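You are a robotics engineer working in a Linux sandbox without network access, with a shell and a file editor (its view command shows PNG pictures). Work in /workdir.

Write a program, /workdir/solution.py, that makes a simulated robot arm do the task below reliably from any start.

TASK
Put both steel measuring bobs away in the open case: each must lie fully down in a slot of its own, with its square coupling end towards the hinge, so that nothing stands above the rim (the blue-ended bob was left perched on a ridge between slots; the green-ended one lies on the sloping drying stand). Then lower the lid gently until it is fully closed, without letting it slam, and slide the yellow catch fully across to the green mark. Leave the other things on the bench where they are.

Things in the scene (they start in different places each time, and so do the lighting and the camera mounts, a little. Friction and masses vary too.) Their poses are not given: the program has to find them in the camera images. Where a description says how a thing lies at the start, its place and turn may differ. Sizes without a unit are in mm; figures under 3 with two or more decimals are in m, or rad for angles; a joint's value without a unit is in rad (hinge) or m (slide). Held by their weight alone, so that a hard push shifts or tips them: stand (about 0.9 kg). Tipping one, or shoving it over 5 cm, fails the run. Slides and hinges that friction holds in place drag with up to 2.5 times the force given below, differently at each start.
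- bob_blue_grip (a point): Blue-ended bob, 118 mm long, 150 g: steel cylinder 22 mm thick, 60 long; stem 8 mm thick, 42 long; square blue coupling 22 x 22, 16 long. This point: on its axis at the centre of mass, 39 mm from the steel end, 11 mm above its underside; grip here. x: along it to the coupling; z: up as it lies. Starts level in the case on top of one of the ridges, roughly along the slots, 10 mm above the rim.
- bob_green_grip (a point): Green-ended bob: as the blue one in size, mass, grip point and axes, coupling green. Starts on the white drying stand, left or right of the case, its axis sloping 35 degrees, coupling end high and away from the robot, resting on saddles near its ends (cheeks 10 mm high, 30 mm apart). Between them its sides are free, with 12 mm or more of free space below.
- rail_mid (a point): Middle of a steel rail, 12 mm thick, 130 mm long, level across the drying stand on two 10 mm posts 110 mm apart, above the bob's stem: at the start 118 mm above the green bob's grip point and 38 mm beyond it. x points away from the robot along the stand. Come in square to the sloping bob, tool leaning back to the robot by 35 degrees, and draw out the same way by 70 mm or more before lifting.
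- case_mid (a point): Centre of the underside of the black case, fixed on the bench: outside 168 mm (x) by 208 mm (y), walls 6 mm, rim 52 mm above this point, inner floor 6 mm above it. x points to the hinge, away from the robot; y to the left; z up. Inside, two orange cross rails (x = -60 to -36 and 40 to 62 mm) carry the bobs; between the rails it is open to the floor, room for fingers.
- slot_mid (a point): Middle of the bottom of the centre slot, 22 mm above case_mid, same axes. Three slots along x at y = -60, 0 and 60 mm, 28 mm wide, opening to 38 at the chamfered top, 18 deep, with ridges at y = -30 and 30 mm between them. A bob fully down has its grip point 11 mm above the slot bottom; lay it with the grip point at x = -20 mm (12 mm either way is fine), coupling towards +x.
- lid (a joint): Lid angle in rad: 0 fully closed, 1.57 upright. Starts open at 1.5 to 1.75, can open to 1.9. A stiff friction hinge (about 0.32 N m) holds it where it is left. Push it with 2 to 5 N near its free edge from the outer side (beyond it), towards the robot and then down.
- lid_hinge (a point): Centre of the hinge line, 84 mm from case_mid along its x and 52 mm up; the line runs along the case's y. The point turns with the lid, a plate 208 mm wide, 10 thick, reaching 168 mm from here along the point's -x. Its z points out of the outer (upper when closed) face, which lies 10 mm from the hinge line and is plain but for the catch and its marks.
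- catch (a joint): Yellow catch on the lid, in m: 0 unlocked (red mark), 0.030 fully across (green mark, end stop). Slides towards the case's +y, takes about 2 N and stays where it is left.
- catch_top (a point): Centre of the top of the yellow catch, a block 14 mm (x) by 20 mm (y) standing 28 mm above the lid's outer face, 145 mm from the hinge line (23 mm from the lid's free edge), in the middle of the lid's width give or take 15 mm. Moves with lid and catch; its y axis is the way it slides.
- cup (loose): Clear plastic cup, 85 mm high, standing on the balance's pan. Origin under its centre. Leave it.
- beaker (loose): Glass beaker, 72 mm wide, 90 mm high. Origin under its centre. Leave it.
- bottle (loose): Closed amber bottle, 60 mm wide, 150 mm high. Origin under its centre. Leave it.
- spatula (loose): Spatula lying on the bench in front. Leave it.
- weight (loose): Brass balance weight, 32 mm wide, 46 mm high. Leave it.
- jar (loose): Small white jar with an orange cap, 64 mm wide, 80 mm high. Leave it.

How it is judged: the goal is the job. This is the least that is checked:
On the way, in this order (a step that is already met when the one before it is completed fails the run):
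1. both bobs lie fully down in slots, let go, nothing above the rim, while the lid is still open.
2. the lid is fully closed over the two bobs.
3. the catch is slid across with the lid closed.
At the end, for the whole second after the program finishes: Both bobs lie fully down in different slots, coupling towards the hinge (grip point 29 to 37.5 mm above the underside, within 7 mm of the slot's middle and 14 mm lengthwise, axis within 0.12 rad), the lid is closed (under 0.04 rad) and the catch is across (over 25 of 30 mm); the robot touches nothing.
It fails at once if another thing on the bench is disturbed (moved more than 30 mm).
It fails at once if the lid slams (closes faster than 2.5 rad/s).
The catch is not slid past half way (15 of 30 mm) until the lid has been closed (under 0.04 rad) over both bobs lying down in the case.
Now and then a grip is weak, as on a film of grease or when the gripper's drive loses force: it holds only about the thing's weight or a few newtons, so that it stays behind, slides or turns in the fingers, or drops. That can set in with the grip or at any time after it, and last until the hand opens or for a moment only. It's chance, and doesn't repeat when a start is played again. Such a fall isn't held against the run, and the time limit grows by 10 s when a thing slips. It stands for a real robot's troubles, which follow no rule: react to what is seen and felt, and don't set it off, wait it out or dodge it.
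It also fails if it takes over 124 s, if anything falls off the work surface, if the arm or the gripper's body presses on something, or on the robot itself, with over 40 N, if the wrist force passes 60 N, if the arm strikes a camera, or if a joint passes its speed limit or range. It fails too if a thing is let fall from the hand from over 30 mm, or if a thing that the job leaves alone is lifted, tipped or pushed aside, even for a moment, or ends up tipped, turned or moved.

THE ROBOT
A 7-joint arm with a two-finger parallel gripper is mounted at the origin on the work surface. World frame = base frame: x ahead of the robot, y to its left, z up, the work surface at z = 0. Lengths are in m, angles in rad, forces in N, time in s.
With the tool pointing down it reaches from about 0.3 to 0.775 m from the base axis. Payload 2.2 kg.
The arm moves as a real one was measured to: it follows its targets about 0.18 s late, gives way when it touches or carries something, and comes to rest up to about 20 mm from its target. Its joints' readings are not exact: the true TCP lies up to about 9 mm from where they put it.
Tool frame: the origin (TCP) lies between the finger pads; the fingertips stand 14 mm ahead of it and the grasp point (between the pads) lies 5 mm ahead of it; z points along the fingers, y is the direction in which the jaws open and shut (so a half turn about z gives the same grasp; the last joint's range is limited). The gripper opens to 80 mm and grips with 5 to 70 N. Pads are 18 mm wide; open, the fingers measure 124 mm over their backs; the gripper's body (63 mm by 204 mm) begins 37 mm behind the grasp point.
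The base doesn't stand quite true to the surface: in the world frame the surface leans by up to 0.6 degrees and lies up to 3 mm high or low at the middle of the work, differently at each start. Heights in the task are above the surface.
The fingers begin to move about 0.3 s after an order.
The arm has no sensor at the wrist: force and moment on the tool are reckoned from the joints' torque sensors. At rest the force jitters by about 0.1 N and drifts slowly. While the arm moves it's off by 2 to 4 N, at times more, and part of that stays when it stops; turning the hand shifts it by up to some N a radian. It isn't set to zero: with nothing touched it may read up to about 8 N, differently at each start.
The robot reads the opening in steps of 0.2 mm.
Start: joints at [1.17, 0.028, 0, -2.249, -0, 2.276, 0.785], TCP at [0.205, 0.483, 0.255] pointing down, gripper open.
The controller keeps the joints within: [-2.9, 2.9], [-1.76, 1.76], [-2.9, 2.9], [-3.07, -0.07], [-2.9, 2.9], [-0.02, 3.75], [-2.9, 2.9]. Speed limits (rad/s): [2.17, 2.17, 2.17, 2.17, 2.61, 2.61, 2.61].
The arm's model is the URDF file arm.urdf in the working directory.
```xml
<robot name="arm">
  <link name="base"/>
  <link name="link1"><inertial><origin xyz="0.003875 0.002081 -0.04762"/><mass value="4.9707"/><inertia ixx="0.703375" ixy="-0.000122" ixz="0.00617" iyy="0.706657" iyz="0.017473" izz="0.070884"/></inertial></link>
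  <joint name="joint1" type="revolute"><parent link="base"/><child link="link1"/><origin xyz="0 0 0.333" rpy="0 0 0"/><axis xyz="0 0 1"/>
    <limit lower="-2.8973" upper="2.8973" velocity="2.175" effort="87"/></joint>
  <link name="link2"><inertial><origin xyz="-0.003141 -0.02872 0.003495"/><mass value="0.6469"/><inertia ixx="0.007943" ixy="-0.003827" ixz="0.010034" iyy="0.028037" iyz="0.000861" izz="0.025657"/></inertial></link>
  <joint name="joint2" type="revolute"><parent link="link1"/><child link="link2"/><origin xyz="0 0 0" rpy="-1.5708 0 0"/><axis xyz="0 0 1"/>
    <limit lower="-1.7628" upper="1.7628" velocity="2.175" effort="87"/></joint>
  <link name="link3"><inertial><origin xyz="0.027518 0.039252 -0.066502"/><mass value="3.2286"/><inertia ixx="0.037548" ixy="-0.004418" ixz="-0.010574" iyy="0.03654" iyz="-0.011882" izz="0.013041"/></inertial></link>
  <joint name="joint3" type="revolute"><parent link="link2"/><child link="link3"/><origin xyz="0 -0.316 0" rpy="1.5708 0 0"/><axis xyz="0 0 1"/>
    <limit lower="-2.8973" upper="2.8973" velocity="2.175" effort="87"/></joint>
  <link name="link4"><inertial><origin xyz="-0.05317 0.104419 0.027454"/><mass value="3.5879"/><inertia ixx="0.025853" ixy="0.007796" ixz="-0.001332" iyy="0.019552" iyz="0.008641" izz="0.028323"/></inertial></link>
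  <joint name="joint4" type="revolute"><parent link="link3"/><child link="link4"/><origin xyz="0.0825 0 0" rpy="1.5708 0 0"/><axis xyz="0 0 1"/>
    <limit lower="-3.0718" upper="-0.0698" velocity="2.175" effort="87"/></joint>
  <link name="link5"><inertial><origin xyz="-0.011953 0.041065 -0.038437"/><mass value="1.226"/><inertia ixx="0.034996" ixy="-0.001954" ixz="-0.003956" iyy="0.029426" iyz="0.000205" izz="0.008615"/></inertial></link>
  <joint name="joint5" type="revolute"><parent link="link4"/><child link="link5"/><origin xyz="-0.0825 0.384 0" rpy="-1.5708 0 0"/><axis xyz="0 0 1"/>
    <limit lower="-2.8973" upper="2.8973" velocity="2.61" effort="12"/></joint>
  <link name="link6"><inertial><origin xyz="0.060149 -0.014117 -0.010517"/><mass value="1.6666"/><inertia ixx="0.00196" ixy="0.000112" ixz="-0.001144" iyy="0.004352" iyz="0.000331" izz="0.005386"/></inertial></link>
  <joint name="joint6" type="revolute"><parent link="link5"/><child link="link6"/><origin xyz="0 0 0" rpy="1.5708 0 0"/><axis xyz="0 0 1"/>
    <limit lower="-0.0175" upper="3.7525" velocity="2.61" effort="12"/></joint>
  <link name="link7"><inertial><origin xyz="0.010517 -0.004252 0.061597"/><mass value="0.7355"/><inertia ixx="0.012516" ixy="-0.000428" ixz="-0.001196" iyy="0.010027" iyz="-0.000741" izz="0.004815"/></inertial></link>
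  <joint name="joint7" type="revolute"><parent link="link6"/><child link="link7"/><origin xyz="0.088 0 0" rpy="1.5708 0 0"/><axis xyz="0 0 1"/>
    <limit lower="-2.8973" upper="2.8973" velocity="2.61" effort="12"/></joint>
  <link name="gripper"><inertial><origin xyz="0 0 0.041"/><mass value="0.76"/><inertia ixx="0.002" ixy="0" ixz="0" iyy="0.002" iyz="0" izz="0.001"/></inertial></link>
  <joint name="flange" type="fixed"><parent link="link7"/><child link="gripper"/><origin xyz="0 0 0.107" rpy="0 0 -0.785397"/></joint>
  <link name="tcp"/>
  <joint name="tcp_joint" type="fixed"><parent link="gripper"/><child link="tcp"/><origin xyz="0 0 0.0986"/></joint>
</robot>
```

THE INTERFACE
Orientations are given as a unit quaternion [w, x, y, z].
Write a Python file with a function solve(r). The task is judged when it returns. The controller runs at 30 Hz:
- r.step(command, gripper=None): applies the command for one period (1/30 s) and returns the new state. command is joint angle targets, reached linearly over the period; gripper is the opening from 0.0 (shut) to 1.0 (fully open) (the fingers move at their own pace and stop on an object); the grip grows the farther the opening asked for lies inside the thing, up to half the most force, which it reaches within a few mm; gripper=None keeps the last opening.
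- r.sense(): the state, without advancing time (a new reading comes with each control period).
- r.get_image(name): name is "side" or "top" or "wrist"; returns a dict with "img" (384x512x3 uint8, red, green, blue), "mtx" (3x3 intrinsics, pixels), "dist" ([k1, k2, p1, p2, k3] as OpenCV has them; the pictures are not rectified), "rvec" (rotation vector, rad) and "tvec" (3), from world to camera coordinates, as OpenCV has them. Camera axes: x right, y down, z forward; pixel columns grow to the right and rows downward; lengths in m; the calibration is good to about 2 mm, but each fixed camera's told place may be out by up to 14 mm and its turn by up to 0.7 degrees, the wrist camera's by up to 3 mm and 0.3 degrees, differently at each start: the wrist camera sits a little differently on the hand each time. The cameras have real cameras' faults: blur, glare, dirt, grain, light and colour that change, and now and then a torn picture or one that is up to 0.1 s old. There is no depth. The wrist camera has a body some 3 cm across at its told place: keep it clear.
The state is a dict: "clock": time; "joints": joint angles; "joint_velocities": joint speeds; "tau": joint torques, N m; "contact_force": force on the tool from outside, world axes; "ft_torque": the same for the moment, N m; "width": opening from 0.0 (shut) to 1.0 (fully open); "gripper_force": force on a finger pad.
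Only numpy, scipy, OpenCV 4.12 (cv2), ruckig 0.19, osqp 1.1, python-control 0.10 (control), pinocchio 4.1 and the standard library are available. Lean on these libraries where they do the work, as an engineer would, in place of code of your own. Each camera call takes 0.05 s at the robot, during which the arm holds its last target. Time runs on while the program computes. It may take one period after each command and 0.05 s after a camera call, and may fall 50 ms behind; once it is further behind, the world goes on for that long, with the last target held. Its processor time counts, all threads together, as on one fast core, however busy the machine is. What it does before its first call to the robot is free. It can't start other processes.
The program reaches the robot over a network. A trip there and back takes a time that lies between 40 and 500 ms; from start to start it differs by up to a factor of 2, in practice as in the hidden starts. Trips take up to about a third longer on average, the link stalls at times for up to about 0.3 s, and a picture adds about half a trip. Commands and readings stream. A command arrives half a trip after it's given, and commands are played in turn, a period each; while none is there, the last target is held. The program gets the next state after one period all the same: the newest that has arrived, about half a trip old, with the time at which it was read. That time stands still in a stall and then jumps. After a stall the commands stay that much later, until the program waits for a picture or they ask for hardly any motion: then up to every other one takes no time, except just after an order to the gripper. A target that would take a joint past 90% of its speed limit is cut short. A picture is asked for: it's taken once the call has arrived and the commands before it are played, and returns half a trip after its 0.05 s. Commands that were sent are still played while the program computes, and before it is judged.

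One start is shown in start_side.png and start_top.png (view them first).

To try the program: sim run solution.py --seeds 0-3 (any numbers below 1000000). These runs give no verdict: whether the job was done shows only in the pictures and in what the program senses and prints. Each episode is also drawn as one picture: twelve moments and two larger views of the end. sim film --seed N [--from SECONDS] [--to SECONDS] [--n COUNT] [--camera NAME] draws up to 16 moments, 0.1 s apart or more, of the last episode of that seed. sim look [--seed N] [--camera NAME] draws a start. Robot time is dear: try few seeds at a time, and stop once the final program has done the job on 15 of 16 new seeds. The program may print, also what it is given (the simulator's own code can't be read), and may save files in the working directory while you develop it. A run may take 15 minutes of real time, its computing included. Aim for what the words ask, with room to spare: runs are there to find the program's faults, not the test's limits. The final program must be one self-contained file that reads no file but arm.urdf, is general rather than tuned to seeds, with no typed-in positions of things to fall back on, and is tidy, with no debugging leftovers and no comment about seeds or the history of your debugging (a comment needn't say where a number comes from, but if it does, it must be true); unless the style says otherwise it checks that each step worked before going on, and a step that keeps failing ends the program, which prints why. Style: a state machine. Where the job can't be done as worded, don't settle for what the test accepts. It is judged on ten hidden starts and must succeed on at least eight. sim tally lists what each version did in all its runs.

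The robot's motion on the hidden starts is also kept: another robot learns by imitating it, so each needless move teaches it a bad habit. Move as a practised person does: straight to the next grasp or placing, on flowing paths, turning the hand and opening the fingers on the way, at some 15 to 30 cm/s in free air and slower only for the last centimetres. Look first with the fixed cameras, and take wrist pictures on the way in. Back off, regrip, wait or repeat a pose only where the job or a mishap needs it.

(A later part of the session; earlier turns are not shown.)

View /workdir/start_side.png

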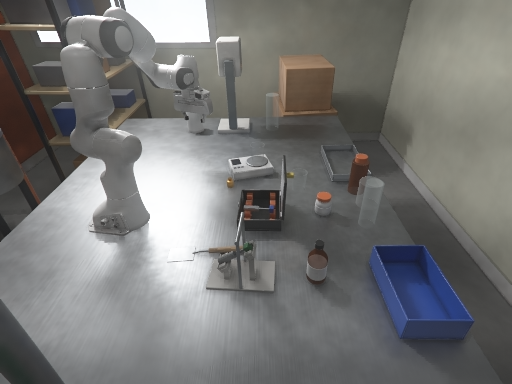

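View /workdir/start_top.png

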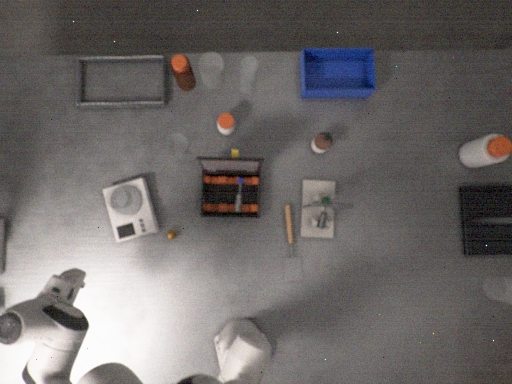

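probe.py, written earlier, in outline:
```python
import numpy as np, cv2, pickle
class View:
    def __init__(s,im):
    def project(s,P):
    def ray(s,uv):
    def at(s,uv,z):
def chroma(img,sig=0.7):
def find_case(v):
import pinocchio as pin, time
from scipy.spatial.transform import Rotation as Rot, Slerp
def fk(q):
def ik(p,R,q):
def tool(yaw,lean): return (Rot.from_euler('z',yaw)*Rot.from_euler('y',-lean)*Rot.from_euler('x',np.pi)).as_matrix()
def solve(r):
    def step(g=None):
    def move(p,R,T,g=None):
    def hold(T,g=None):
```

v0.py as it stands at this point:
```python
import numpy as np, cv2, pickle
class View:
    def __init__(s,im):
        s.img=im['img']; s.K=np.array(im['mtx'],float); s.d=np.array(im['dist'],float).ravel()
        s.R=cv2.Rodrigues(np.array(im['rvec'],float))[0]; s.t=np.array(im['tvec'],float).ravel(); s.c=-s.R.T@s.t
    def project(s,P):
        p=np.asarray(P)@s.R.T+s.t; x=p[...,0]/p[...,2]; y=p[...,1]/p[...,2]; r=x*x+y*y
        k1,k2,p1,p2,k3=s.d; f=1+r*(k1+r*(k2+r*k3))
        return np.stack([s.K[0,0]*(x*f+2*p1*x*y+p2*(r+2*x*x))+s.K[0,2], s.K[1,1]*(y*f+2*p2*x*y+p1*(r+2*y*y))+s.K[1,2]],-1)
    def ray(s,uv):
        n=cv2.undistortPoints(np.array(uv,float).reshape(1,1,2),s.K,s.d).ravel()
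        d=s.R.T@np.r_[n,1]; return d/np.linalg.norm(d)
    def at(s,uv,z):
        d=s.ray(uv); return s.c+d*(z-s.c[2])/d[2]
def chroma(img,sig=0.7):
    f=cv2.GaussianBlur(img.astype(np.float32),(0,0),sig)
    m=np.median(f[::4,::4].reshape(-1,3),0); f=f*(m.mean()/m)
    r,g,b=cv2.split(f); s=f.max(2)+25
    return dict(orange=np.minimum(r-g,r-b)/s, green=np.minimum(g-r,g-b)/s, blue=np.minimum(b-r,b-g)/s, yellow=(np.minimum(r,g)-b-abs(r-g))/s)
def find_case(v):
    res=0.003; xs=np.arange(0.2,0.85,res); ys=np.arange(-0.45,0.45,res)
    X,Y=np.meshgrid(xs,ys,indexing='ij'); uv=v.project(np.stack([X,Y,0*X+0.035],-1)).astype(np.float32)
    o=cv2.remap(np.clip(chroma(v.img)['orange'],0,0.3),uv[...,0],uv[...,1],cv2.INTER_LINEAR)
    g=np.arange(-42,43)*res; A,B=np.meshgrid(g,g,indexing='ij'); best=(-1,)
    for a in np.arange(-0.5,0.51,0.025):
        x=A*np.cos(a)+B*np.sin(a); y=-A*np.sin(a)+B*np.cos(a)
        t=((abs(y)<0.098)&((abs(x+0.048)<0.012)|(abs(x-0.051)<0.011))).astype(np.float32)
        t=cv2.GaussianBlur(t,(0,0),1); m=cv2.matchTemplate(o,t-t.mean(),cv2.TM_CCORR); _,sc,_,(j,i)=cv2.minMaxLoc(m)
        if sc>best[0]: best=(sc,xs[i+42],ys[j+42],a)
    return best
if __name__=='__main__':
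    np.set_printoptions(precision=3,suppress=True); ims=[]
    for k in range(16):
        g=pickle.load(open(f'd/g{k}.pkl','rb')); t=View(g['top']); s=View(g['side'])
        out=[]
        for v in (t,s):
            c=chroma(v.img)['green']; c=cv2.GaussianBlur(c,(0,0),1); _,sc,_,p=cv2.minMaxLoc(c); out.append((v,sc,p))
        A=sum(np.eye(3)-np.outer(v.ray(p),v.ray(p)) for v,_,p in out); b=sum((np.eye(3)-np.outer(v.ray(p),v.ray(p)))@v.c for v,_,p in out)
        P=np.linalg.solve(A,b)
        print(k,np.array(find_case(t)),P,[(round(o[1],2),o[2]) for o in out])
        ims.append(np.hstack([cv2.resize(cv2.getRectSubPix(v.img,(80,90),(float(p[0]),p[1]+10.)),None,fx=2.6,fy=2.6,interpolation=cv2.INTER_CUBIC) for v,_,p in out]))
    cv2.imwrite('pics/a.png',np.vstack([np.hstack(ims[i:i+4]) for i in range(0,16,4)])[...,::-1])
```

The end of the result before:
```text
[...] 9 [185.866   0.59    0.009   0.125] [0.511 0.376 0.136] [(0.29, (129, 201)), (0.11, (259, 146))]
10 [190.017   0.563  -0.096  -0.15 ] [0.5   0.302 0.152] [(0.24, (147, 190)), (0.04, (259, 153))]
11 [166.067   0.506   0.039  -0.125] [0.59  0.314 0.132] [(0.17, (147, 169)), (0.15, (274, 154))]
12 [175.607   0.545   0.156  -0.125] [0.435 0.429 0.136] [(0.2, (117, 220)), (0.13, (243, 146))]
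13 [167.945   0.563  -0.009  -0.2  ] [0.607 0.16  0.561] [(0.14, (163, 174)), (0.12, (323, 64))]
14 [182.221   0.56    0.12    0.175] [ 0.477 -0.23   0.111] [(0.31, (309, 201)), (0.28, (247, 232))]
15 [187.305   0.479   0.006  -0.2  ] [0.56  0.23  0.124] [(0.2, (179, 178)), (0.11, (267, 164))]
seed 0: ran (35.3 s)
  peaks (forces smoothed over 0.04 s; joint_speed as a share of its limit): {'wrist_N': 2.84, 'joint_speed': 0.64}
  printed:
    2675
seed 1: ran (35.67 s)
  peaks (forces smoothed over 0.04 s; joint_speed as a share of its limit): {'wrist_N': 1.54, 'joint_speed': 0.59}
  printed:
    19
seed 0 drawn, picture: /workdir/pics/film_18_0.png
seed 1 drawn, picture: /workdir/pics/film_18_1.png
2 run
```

```bash
cd /workdir; cat > pl.py <<'E'
import pickle,numpy as np,cv2,sys
import matplotlib; matplotlib.use('Agg'); import matplotlib.pyplot as plt
from probe import *
np.set_printoptions(precision=4,suppress=True,linewidth=150)
for nm in ('2675','19'):
    d=pickle.load(open(f'd/p{nm}.pkl','rb'))
    ims=[i[0]['img'][...,::-1] for i in d['I']]+[0*d['I'][0][0]['img']]
    cv2.imwrite(f'pics/w{nm}.png',np.vstack([np.hstack(ims[i:i+3]) for i in range(0,12,3)]))
    L=d['L']; qc=np.array([l[0] for l in L]); q=np.array([l[1]['joints'] for l in L]); t=np.array([l[1]['clock'] for l in L])
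    pc=np.array([fk(x)[:3,3] for x in qc]); p=np.array([fk(x)[:3,3] for x in q])
    f,a=plt.subplots(6,1,figsize=(18,15))
    a[0].plot((p-pc)*1e3); a[0].set_ylim(-20,20); a[0].grid()
    a[1].plot(q-qc); a[1].set_ylim(-.04,.04); a[1].legend(range(1,8)); a[1].grid()
    a[2].plot((pc-pc[200])*1e3,'--'); a[2].set_prop_cycle(None); a[2].plot((p-pc[200])*1e3); a[2].set_ylim(-20,20);a[2].grid()
    a[3].plot([l[1]['contact_force'] for l in L]); a[3].grid()
    a[4].plot(t-np.arange(len(t))/30)
    a[5].plot([l[1]['width'] for l in L]); a[5].plot([l[2] if l[2] is not None else np.nan for l in L])
    plt.tight_layout(); plt.savefig(f'pics/t{nm}.png',dpi=90)
    for im,s0,s1,k in d['I']:
        v=View(im); T=fk(s1['joints']); print(k,round(s1['clock']-s0['clock'],3),T[:3,:3].T@(v.c-T[:3,3]))
E
python3 pl.py
```

View /workdir/pics/w2675.png

View /workdir/pics/w19.png

View /workdir/pics/t2675.png

View /workdir/pics/t19.png

```text
66 0.55 [ 0.0746 -0.006  -0.0817]
96 0.517 [ 0.0763 -0.0042 -0.0839]
126 0.542 [ 0.0783 -0.004  -0.0792]
180 0.483 [ 0.0783 -0.004  -0.0792]
516 0.475 [ 0.0783 -0.004  -0.0792]
546 0.492 [ 0.0783 -0.004  -0.0792]
642 0.817 [ 0.079   0.0005 -0.0803]
672 0.817 [ 0.0798 -0.0036 -0.0831]
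702 0.5 [ 0.0783 -0.004  -0.0792]
753 0.408 [ 0.0783 -0.0039 -0.0792]
813 0.433 [ 0.0783 -0.004  -0.0792]
66 0.6 [ 0.0762 -0.0045 -0.0802]
96 0.517 [ 0.0761 -0.0041 -0.0861]
126 0.55 [ 0.0783 -0.004  -0.0792]
180 0.592 [ 0.0783 -0.004  -0.0792]
516 0.542 [ 0.0783 -0.004  -0.0792]
546 0.45 [ 0.0783 -0.004  -0.0792]
642 0.642 [ 0.0784 -0.0079 -0.076 ]
672 0.65 [ 0.0783 -0.0078 -0.084 ]
702 0.583 [ 0.0783 -0.004  -0.0792]
753 0.592 [ 0.0783 -0.004  -0.0792]
813 0.517 [ 0.0784 -0.004  -0.0792]
```

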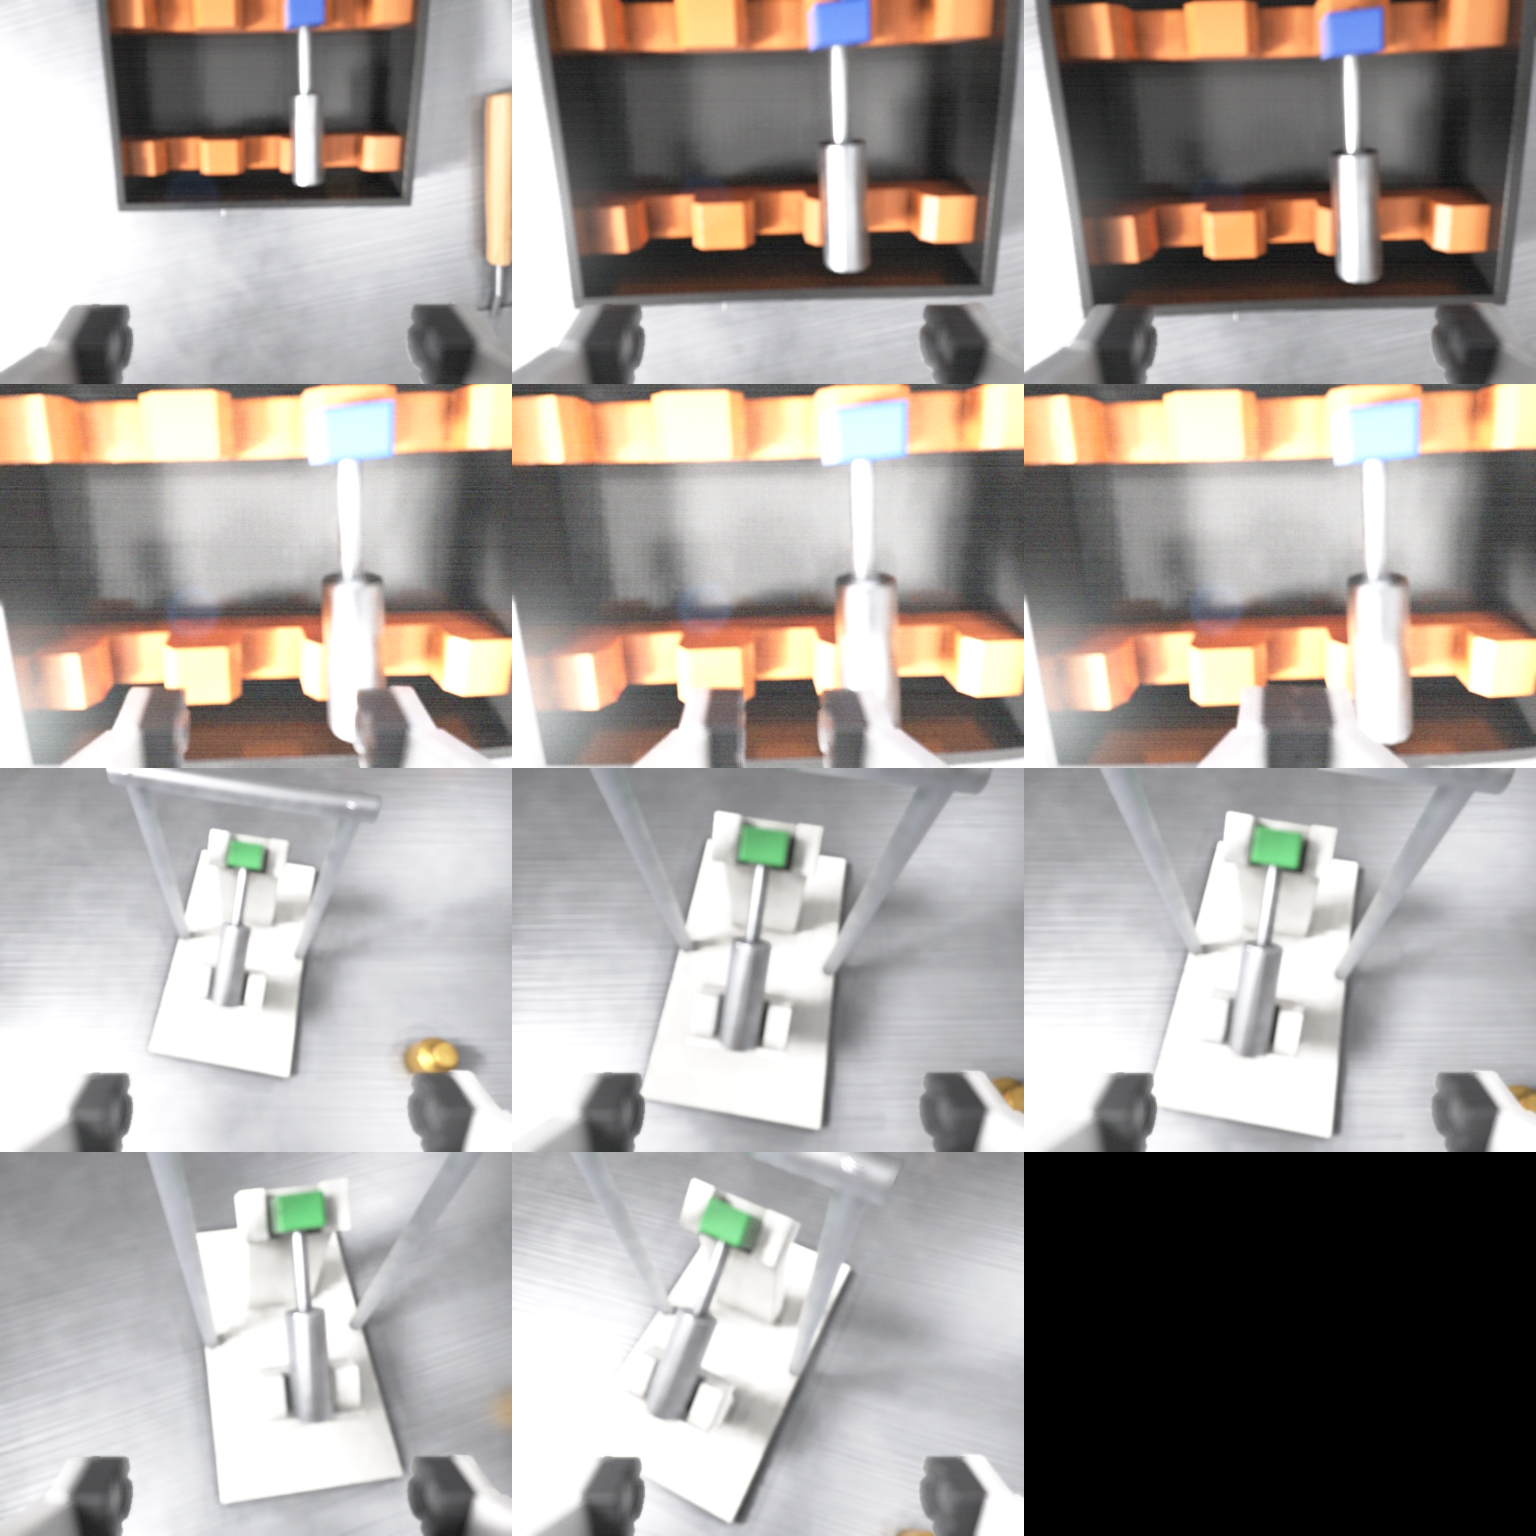

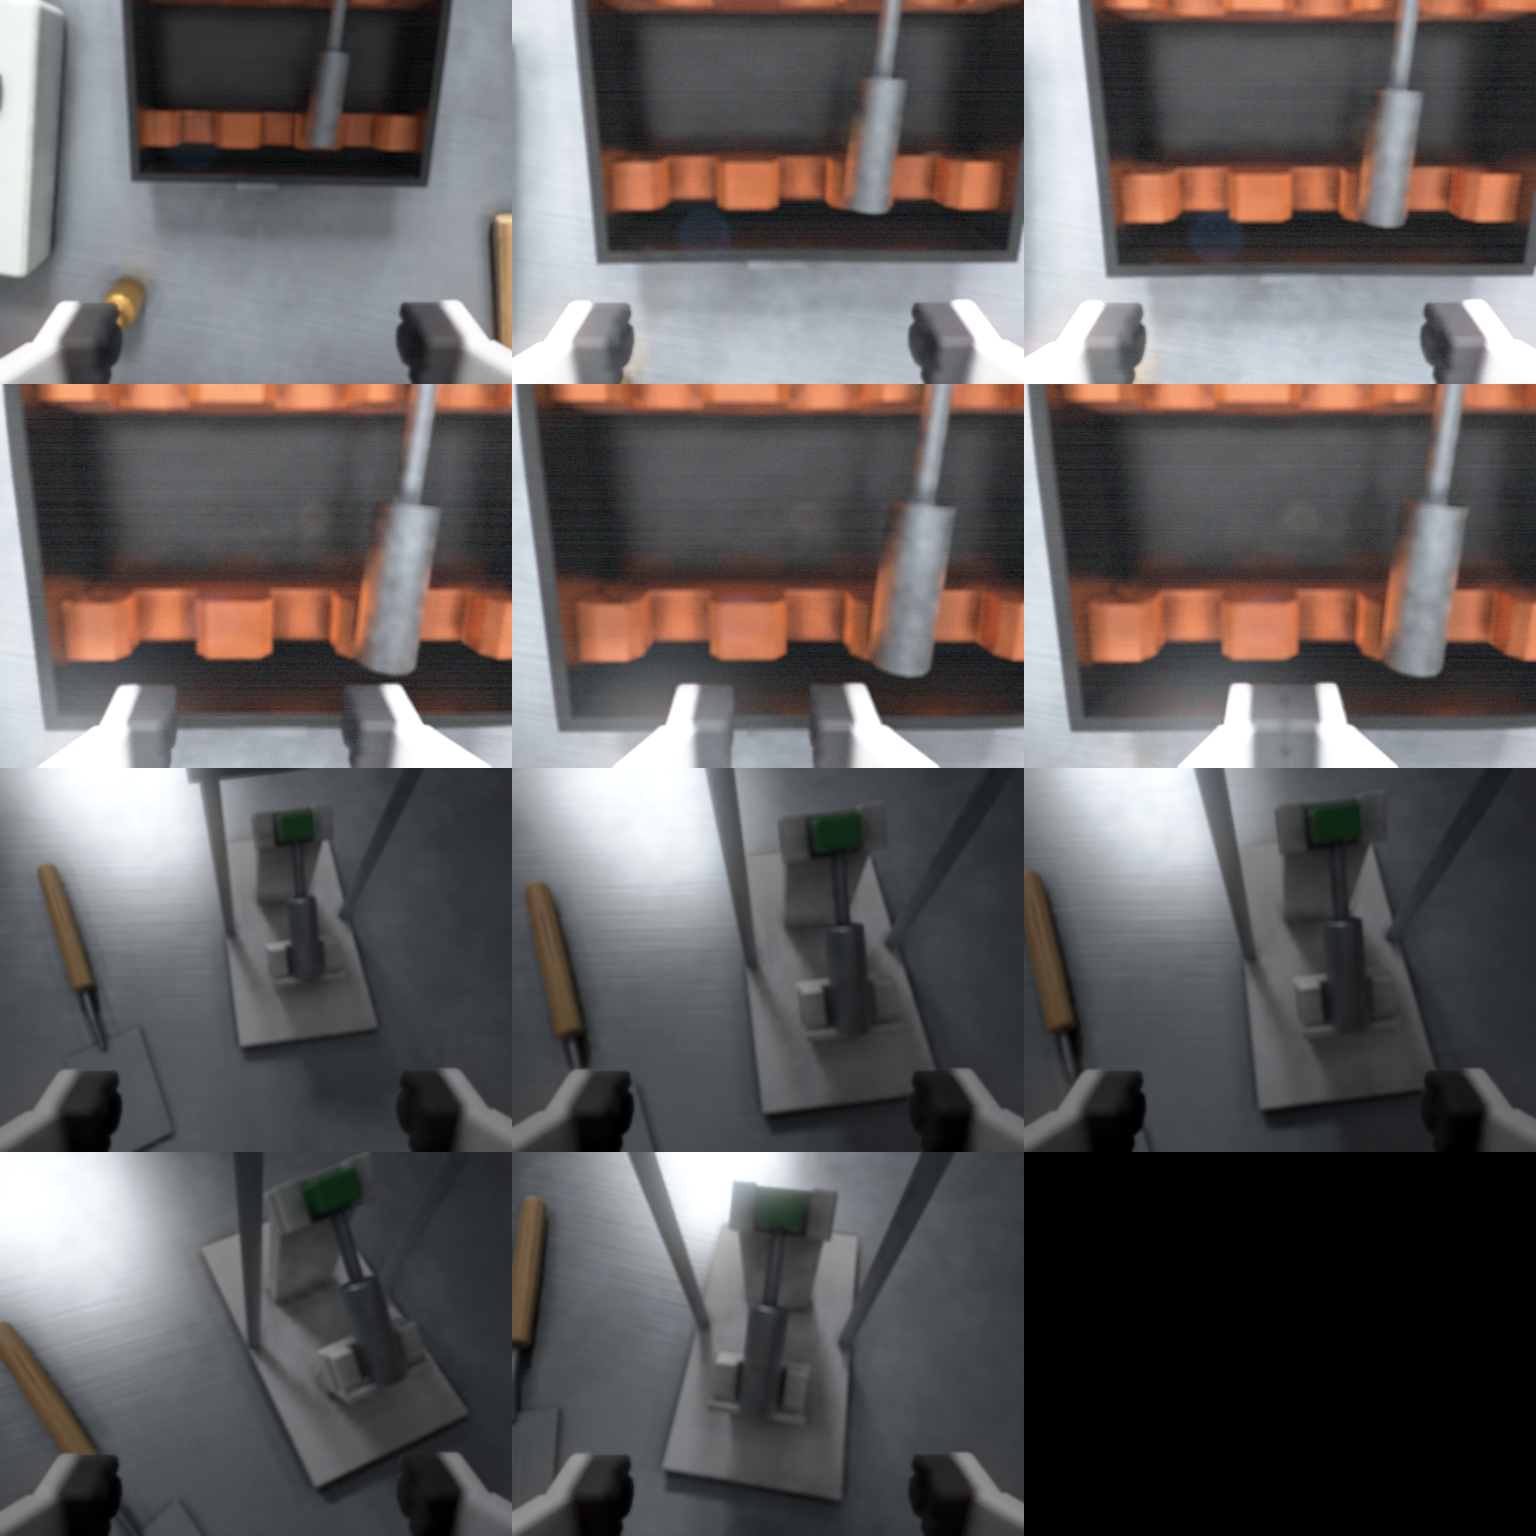

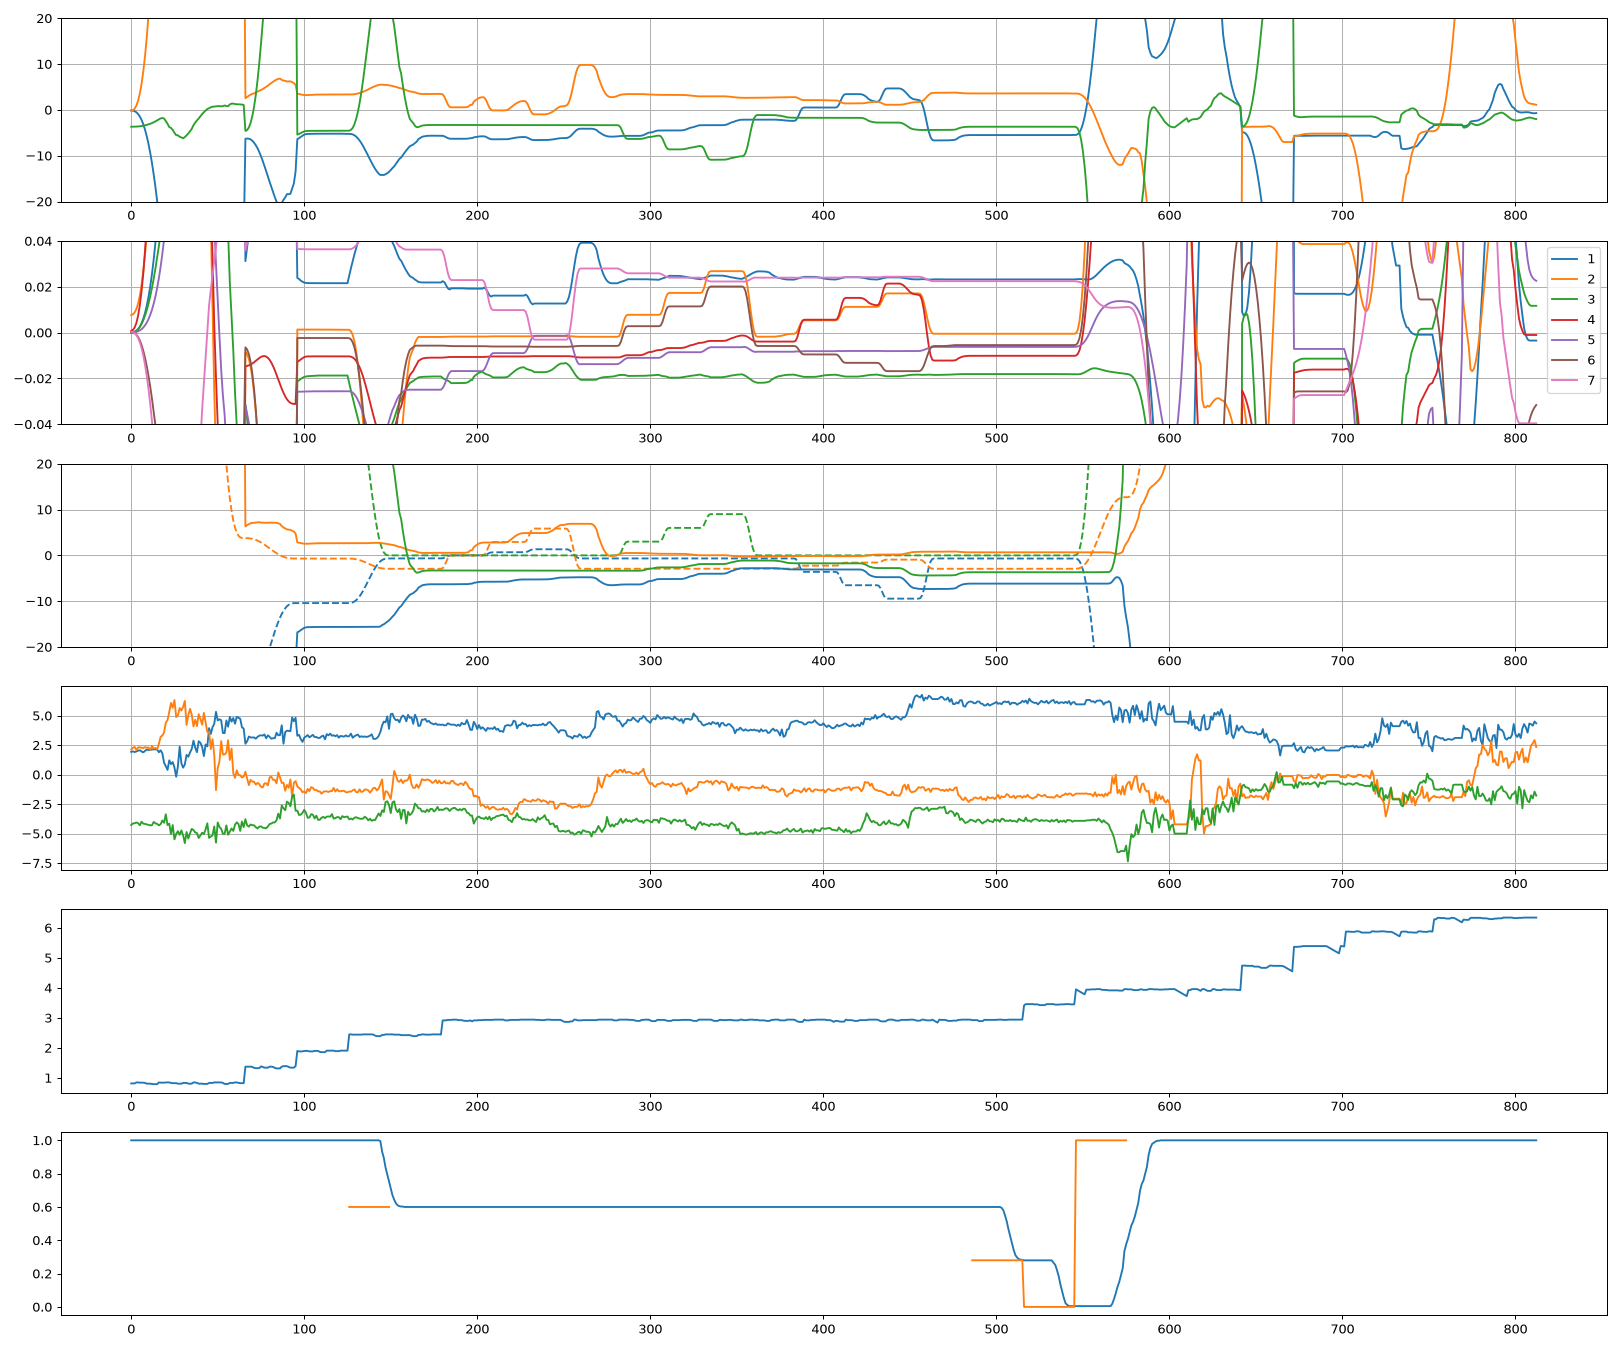

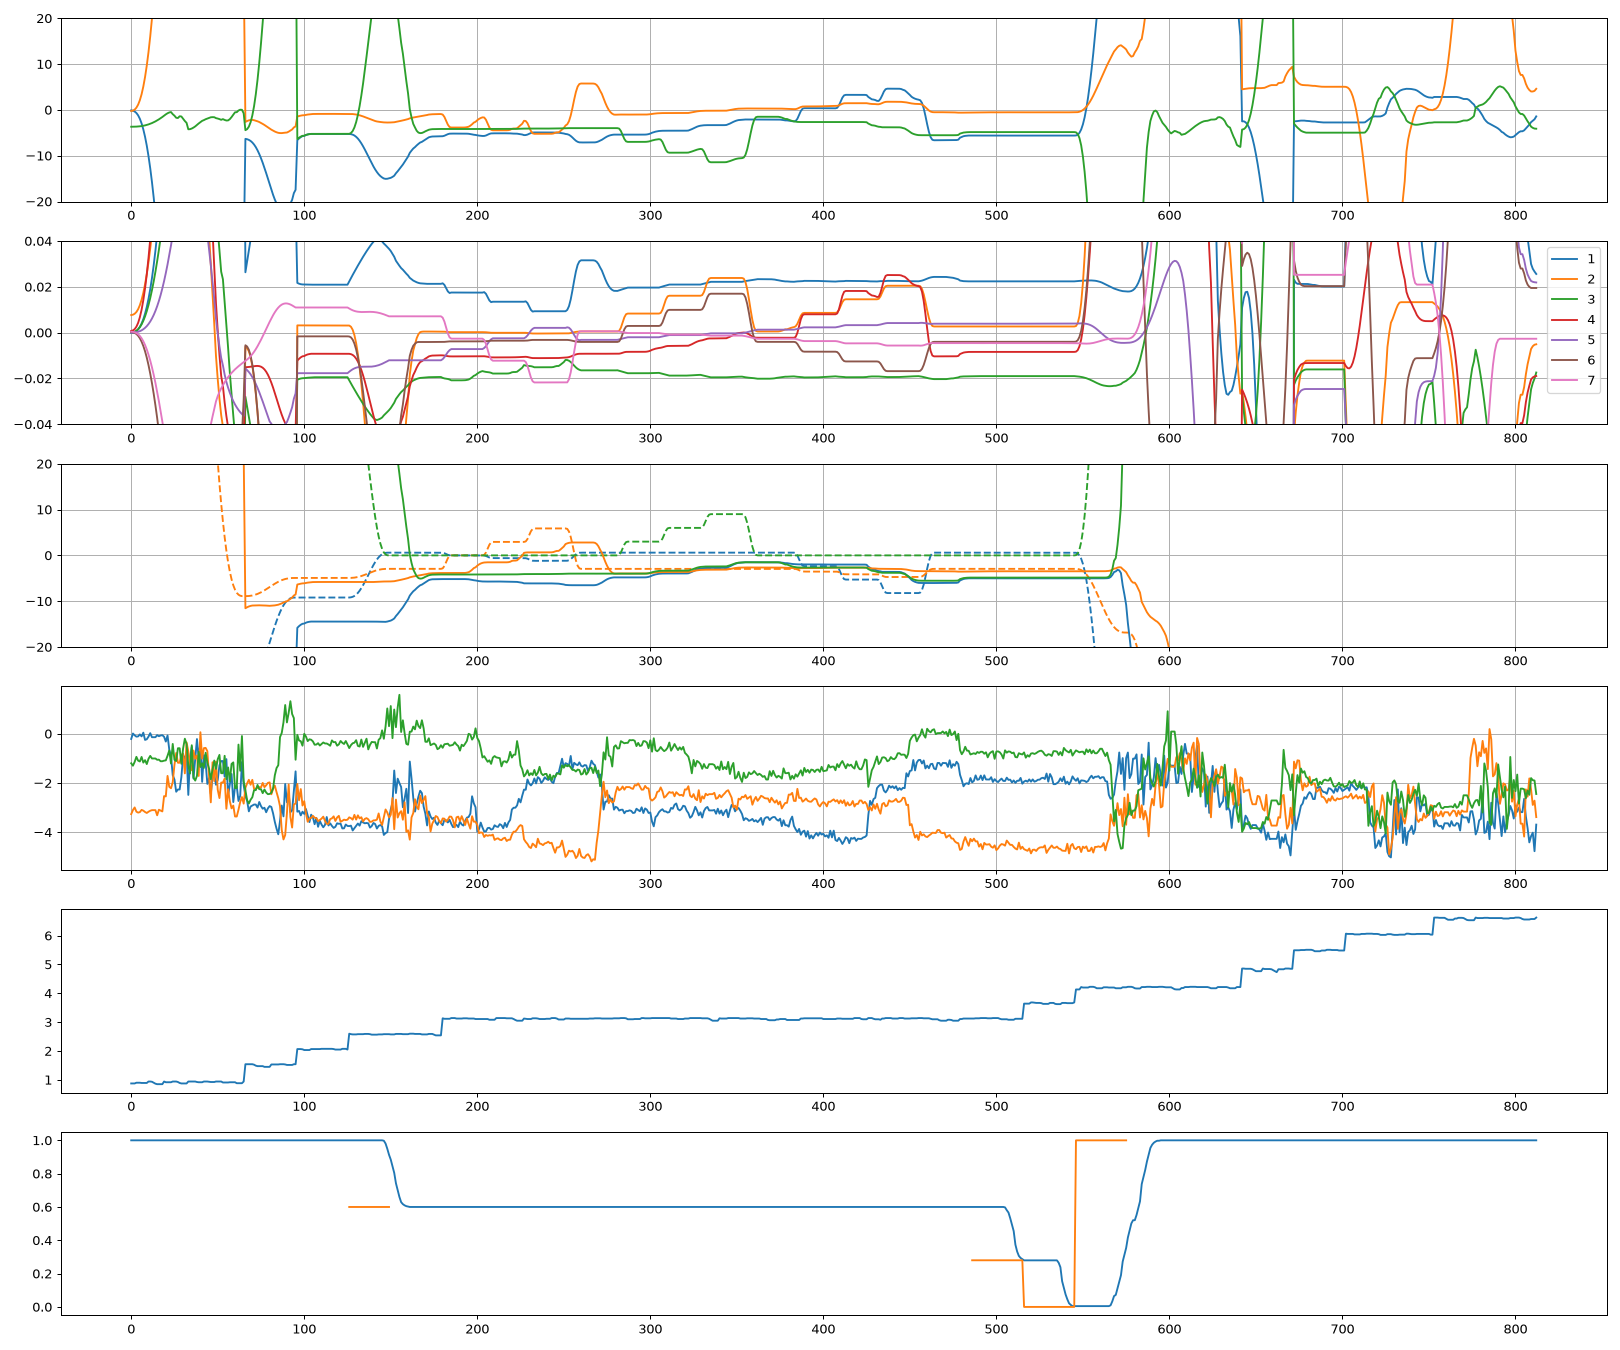

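```bash
cd /workdir; cat > idf.py <<'E'
import pickle,numpy as np
import matplotlib; matplotlib.use('Agg'); import matplotlib.pyplot as plt
from probe import *
from scipy.optimize import least_squares
np.set_printoptions(precision=3,suppress=True,linewidth=150)
Kq=np.array([40,30,50,25,35,25,10.]);Kx=np.array([750,750,750,15,15,15.]);Dq=np.array([4,6,5,5,3,2,1.]);Dx=np.array([37,37,37,2,2,2.])
f,ax=plt.subplots(2,7,figsize=(21,9))
for row,nm in enumerate(('2675','19')):
    d=pickle.load(open(f'd/p{nm}.pkl','rb')); L=d['L']
    qc=np.array([l[0] for l in L]); q=np.array([l[1]['joints'] for l in L]); v=np.array([l[1]['joint_velocities'] for l in L]); t=np.array([l[1]['clock'] for l in L])
    cuts=[0]+[i[3] for i in d['I']]
    seg=np.zeros(len(L),int); tc=np.zeros(len(L))
    for j,(a,b) in enumerate(zip(cuts,cuts[1:])):
        seg[a:b]=j; tc[a:b]=np.median(t[a:b]-np.arange(a,b)/30)+np.arange(a,b)/30
    J=np.array([pin.computeFrameJacobian(M,D,x,F,pin.LOCAL_WORLD_ALIGNED).copy() for x in q])
    ok=np.r_[False,np.diff(t)>0.01]&np.r_[np.diff(t)>0.01,False]&np.r_[np.diff(t)<0.1,False]&np.r_[False,np.diff(t)<0.1]
    acc=np.zeros_like(v); acc[1:-1]=(v[2:]-v[:-2])/(t[2:]-t[:-2]+1e-6)[:,None]
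    Ma=np.array([pin.rnea(M,D,x,w,a).copy()-pin.computeGeneralizedGravity(M,D,x) for x,w,a in zip(q,v,acc)])
    ns=len(cuts)-1
    def tq(p):
        tt=tc+p[:ns][seg]; e=np.stack([np.interp(t,tt,qc[:,j]) for j in range(7)],1)-q
        kx=np.repeat(p[ns:ns+2],3); dx=np.repeat(p[ns+2:ns+4],3)
        return e*Kq+np.einsum('nij,i,nik,nk->nj',J,kx,J,e)-v*p[ns+4:ns+11]-np.einsum('nij,i,nik,nk->nj',J,dx,J,v)-Ma
    def res(p):
        return np.r_[((tq(p)-p[ns+11:ns+18]*np.sign(v)-p[ns+18:ns+25])*(abs(v)>0.02))[ok].ravel(),p[:ns]-p[:ns].mean()]
    p0=np.r_[np.full(ns,0.35),750,15,37,2,Dq,np.full(7,.5),np.zeros(7)]
    s=least_squares(res,p0,loss='soft_l1',f_scale=0.1,x_scale=np.abs(p0)+0.3); p=s.x
    print('delay',p[:ns],'\nKx,Dx',p[ns:ns+4],'Dq',p[ns+4:ns+11],'\nf',p[ns+11:ns+18],'b',p[ns+18:], np.median(abs(s.fun[s.fun!=0])))
    T=tq(p)
    for j in range(7): ax[row,j].plot(v[ok,j],T[ok,j],'.'); ax[row,j].set_ylim(-3,3); ax[row,j].set_xlim(-.6,.6);ax[row,j].grid()
plt.tight_layout(); plt.savefig('pics/a.png',dpi=80)
E
python3 idf.py
```

View /workdir/pics/a.png

```text
delay [0.359 0.368 0.376 0.311 0.308 0.376 0.531 0.371 0.376 0.339 0.491] 
Kx,Dx [93.031  8.668  2.591  1.478] Dq [5.353 4.903 7.791 5.674 3.592 2.449 1.325] 
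f [0.781 0.851 0.778 0.375 0.927 0.445 0.331] b [-0.095 -0.496 -0.     0.533 -0.055  0.236 -0.053] 0.22880359827324703
delay [0.446 0.375 0.431 0.415 0.417 0.431 0.433 0.493 0.476 0.402 0.428] 
Kx,Dx [291.122  14.095  27.12    1.902] Dq [4.585 5.718 6.122 4.923 2.755 1.94  1.154] 
f [0.487 1.124 0.709 0.921 0.939 0.672 0.46 ] b [-0.51  -1.308  0.154  0.915 -0.047  0.14   0.029] 0.11827088795525476
```

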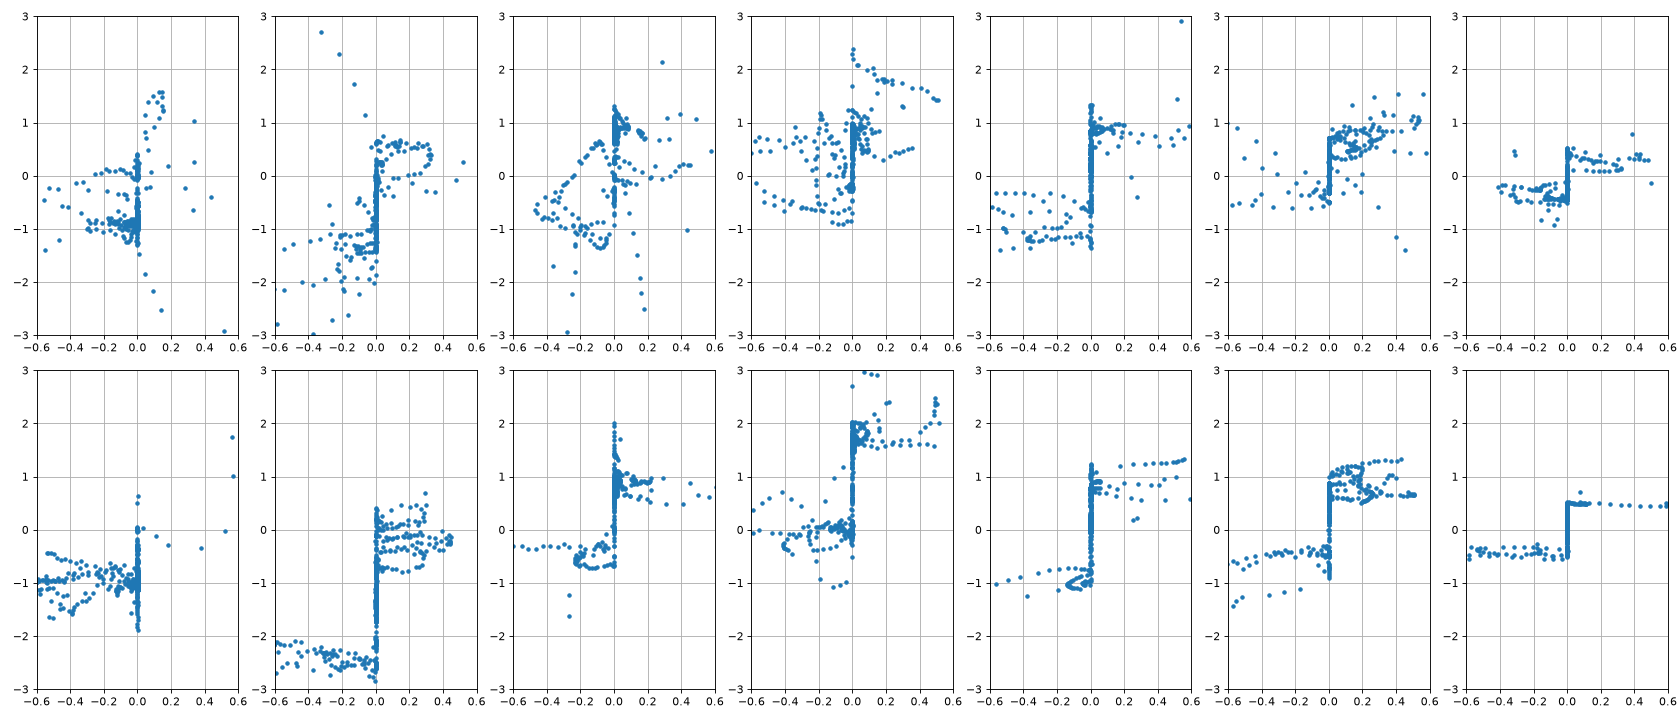

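```bash
cd /workdir; cat > idf2.py <<'E'
import pickle,numpy as np
from probe import *
from scipy.optimize import least_squares
np.set_printoptions(precision=2,suppress=True,linewidth=170)
Kq=np.array([40,30,50,25,35,25,10.])
for row,nm in enumerate(('2675','19')):
    d=pickle.load(open(f'd/p{nm}.pkl','rb')); L=d['L']
    qc=np.array([l[0] for l in L]); q=np.array([l[1]['joints'] for l in L]); v=np.array([l[1]['joint_velocities'] for l in L])
    R=[];last=0
    for k in range(20,len(L)-1):
        if abs(qc[k]-qc[k-15]).max()<1e-3 and abs(qc[k+1]-qc[k]).max()>1e-6 and abs(qc[k]-qc[k-5]).max()==0:
            # reading that corresponds to the end of this hold
            j=min(k+9,len(L)-1)
            if any(k<i[3]<=j for i in d['I']): j=k
            s=np.zeros(7)
            for i in range(7):
                w=np.nonzero(abs(v[last:j,i])>0.008)[0]
                if len(w): s[i]=np.sign(v[last+w[-1],i])
            last=j
            if abs(v[j]).max()<0.01: R.append((qc[k]-q[j],s,pin.computeFrameJacobian(M,D,q[j],F,pin.LOCAL_WORLD_ALIGNED).copy(),k))
    E,S,J,ks=map(np.array,zip(*R))
    def tq(p): return E*Kq+np.einsum('nij,i,nik,nk->nj',J,np.repeat(p[:2],3),J,E)
    def res(p): return np.r_[((tq(p)-p[2:9]*S-p[9:16])*abs(S)).ravel(),0.05*p[9:]]
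    s=least_squares(res,np.r_[400,15,np.ones(7),np.zeros(7)],loss='soft_l1',f_scale=0.1,x_scale='jac'); print(s.x)
    for k,a,b in zip(ks,tq(np.array([400,15])),S): print(k,a,b)
E
python3 idf2.py
```

```text
[188.55  -6.09   1.08   0.34   0.68   0.68   0.35   0.38   0.24  -0.    -0.8   -0.     0.3    0.59  -0.    -0.07]
125 [-1.05 -1.47  0.75  2.3   0.82  0.93 -0.5 ] [-1.  1.  1.  1.  1.  1. -1.]
179 [-1.09 -1.31  0.72  2.25  0.8   1.   -0.49] [-1.  1.  1.  1.  1.  1. -1.]
203 [-0.93 -1.32  0.67  2.23  0.57  1.   -0.29] [0. 0. 1. 0. 0. 0. 0.]
227 [-0.73 -1.33  0.67  2.21  0.34  1.   -0.09] [0. 0. 1. 0. 0. 0. 0.]
251 [-0.5  -1.33  0.66  2.21  0.11  1.    0.1 ] [0. 0. 1. 0. 0. 0. 0.]
281 [-1.04 -1.33  0.68  2.25  0.38  1.01 -0.43] [-1.  0.  1.  0.  0.  0.  0.]
305 [-1.13 -1.89  0.69  2.19  0.29  0.78 -0.41] [0. 0. 0. 1. 0. 0. 0.]
329 [-1.13 -2.44  0.69  2.12  0.2   0.55 -0.39] [0. 0. 0. 1. 0. 0. 0.]
353 [-1.13 -3.    0.68  2.05  0.12  0.31 -0.37] [0. 0. 0. 1. 0. 0. 0.]
383 [-1.14 -0.7   0.67  1.09  0.19  0.6  -0.4 ] [-1.  0.  1.  0.  0.  0.  0.]
407 [-1.14 -0.61  0.68  0.22  0.18  0.46 -0.4 ] [0. 0. 0. 0. 0. 0. 0.]
431 [-1.14 -0.91  0.68 -0.02  0.17  0.56 -0.4 ] [ 0.  0.  0. -1.  0.  0.  0.]
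455 [-1.14 -1.41  0.68  0.08  0.17  0.77 -0.41] [ 0.  0.  0. -1.  0.  0.  0.]
545 [-1.14 -1.42  0.67  2.25  0.11  1.01 -0.38] [0. 0. 0. 1. 0. 0. 0.]
701 [-0.85 -1.12 -0.25  2.29  0.68  0.87  0.53] [-1. -1.  1.  1. -1.  1.  1.]
[41.42 -9.33  0.78 -0.03  0.87  0.4   0.7   0.23 -0.   -0.    0.   -0.   -0.15  0.   -0.23 -0.18]
125 [-1.01 -1.78  0.81  2.25  0.78  0.9   0.01] [-1.  1.  1.  1.  1.  1.  1.]
179 [-1.04 -1.62  0.8   2.22  0.58  0.95  0.05] [-1.  1.  1.  1.  0.  1.  0.]
203 [-0.83 -1.62  0.72  2.24  0.45  0.95  0.21] [0. 0. 1. 0. 0. 0. 0.]
227 [-0.57 -1.6   0.71  2.24  0.32  0.94  0.35] [0. 0. 1. 0. 0. 0. 0.]
251 [-0.3  -1.57  0.69  2.23  0.19  0.92  0.5 ] [0. 0. 1. 0. 0. 0. 0.]
281 [-0.85 -1.55  0.71  2.1   0.22  0.91  0.08] [-1.  0.  0.  0.  0.  0.  0.]
305 [-0.93 -2.17  0.74  2.16  0.18  0.75  0.09] [0. 0. 0. 1. 0. 0. 0.]
329 [-1.03 -2.69  0.73  2.08  0.16  0.54  0.1 ] [0. 0. 0. 1. 0. 0. 0.]
353 [-1.12 -3.21  0.73  2.    0.14  0.33  0.11] [0. 0. 0. 1. 0. 0. 0.]
383 [-1.13 -0.99  0.72  1.05  0.07  0.54  0.12] [0. 1. 0. 0. 0. 0. 0.]
407 [-1.13 -0.9   0.73  0.2   0.04  0.42  0.13] [0. 0. 0. 0. 0. 0. 0.]
431 [-1.13 -1.24  0.73 -0.04  0.01  0.53  0.15] [ 0.  0.  0. -1.  0.  0.  0.]
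455 [-1.13 -1.81  0.73  0.04 -0.02  0.75  0.16] [ 0.  0.  0. -1.  0.  0.  0.]
545 [-1.13 -1.82  0.71  2.24 -0.02  0.97  0.14] [0. 0. 0. 1. 0. 0. 0.]
701 [-1.07 -0.23  0.99  2.47  0.76 -0.47 -0.38] [-1.  1.  1.  1.  1. -1. -1.]
```

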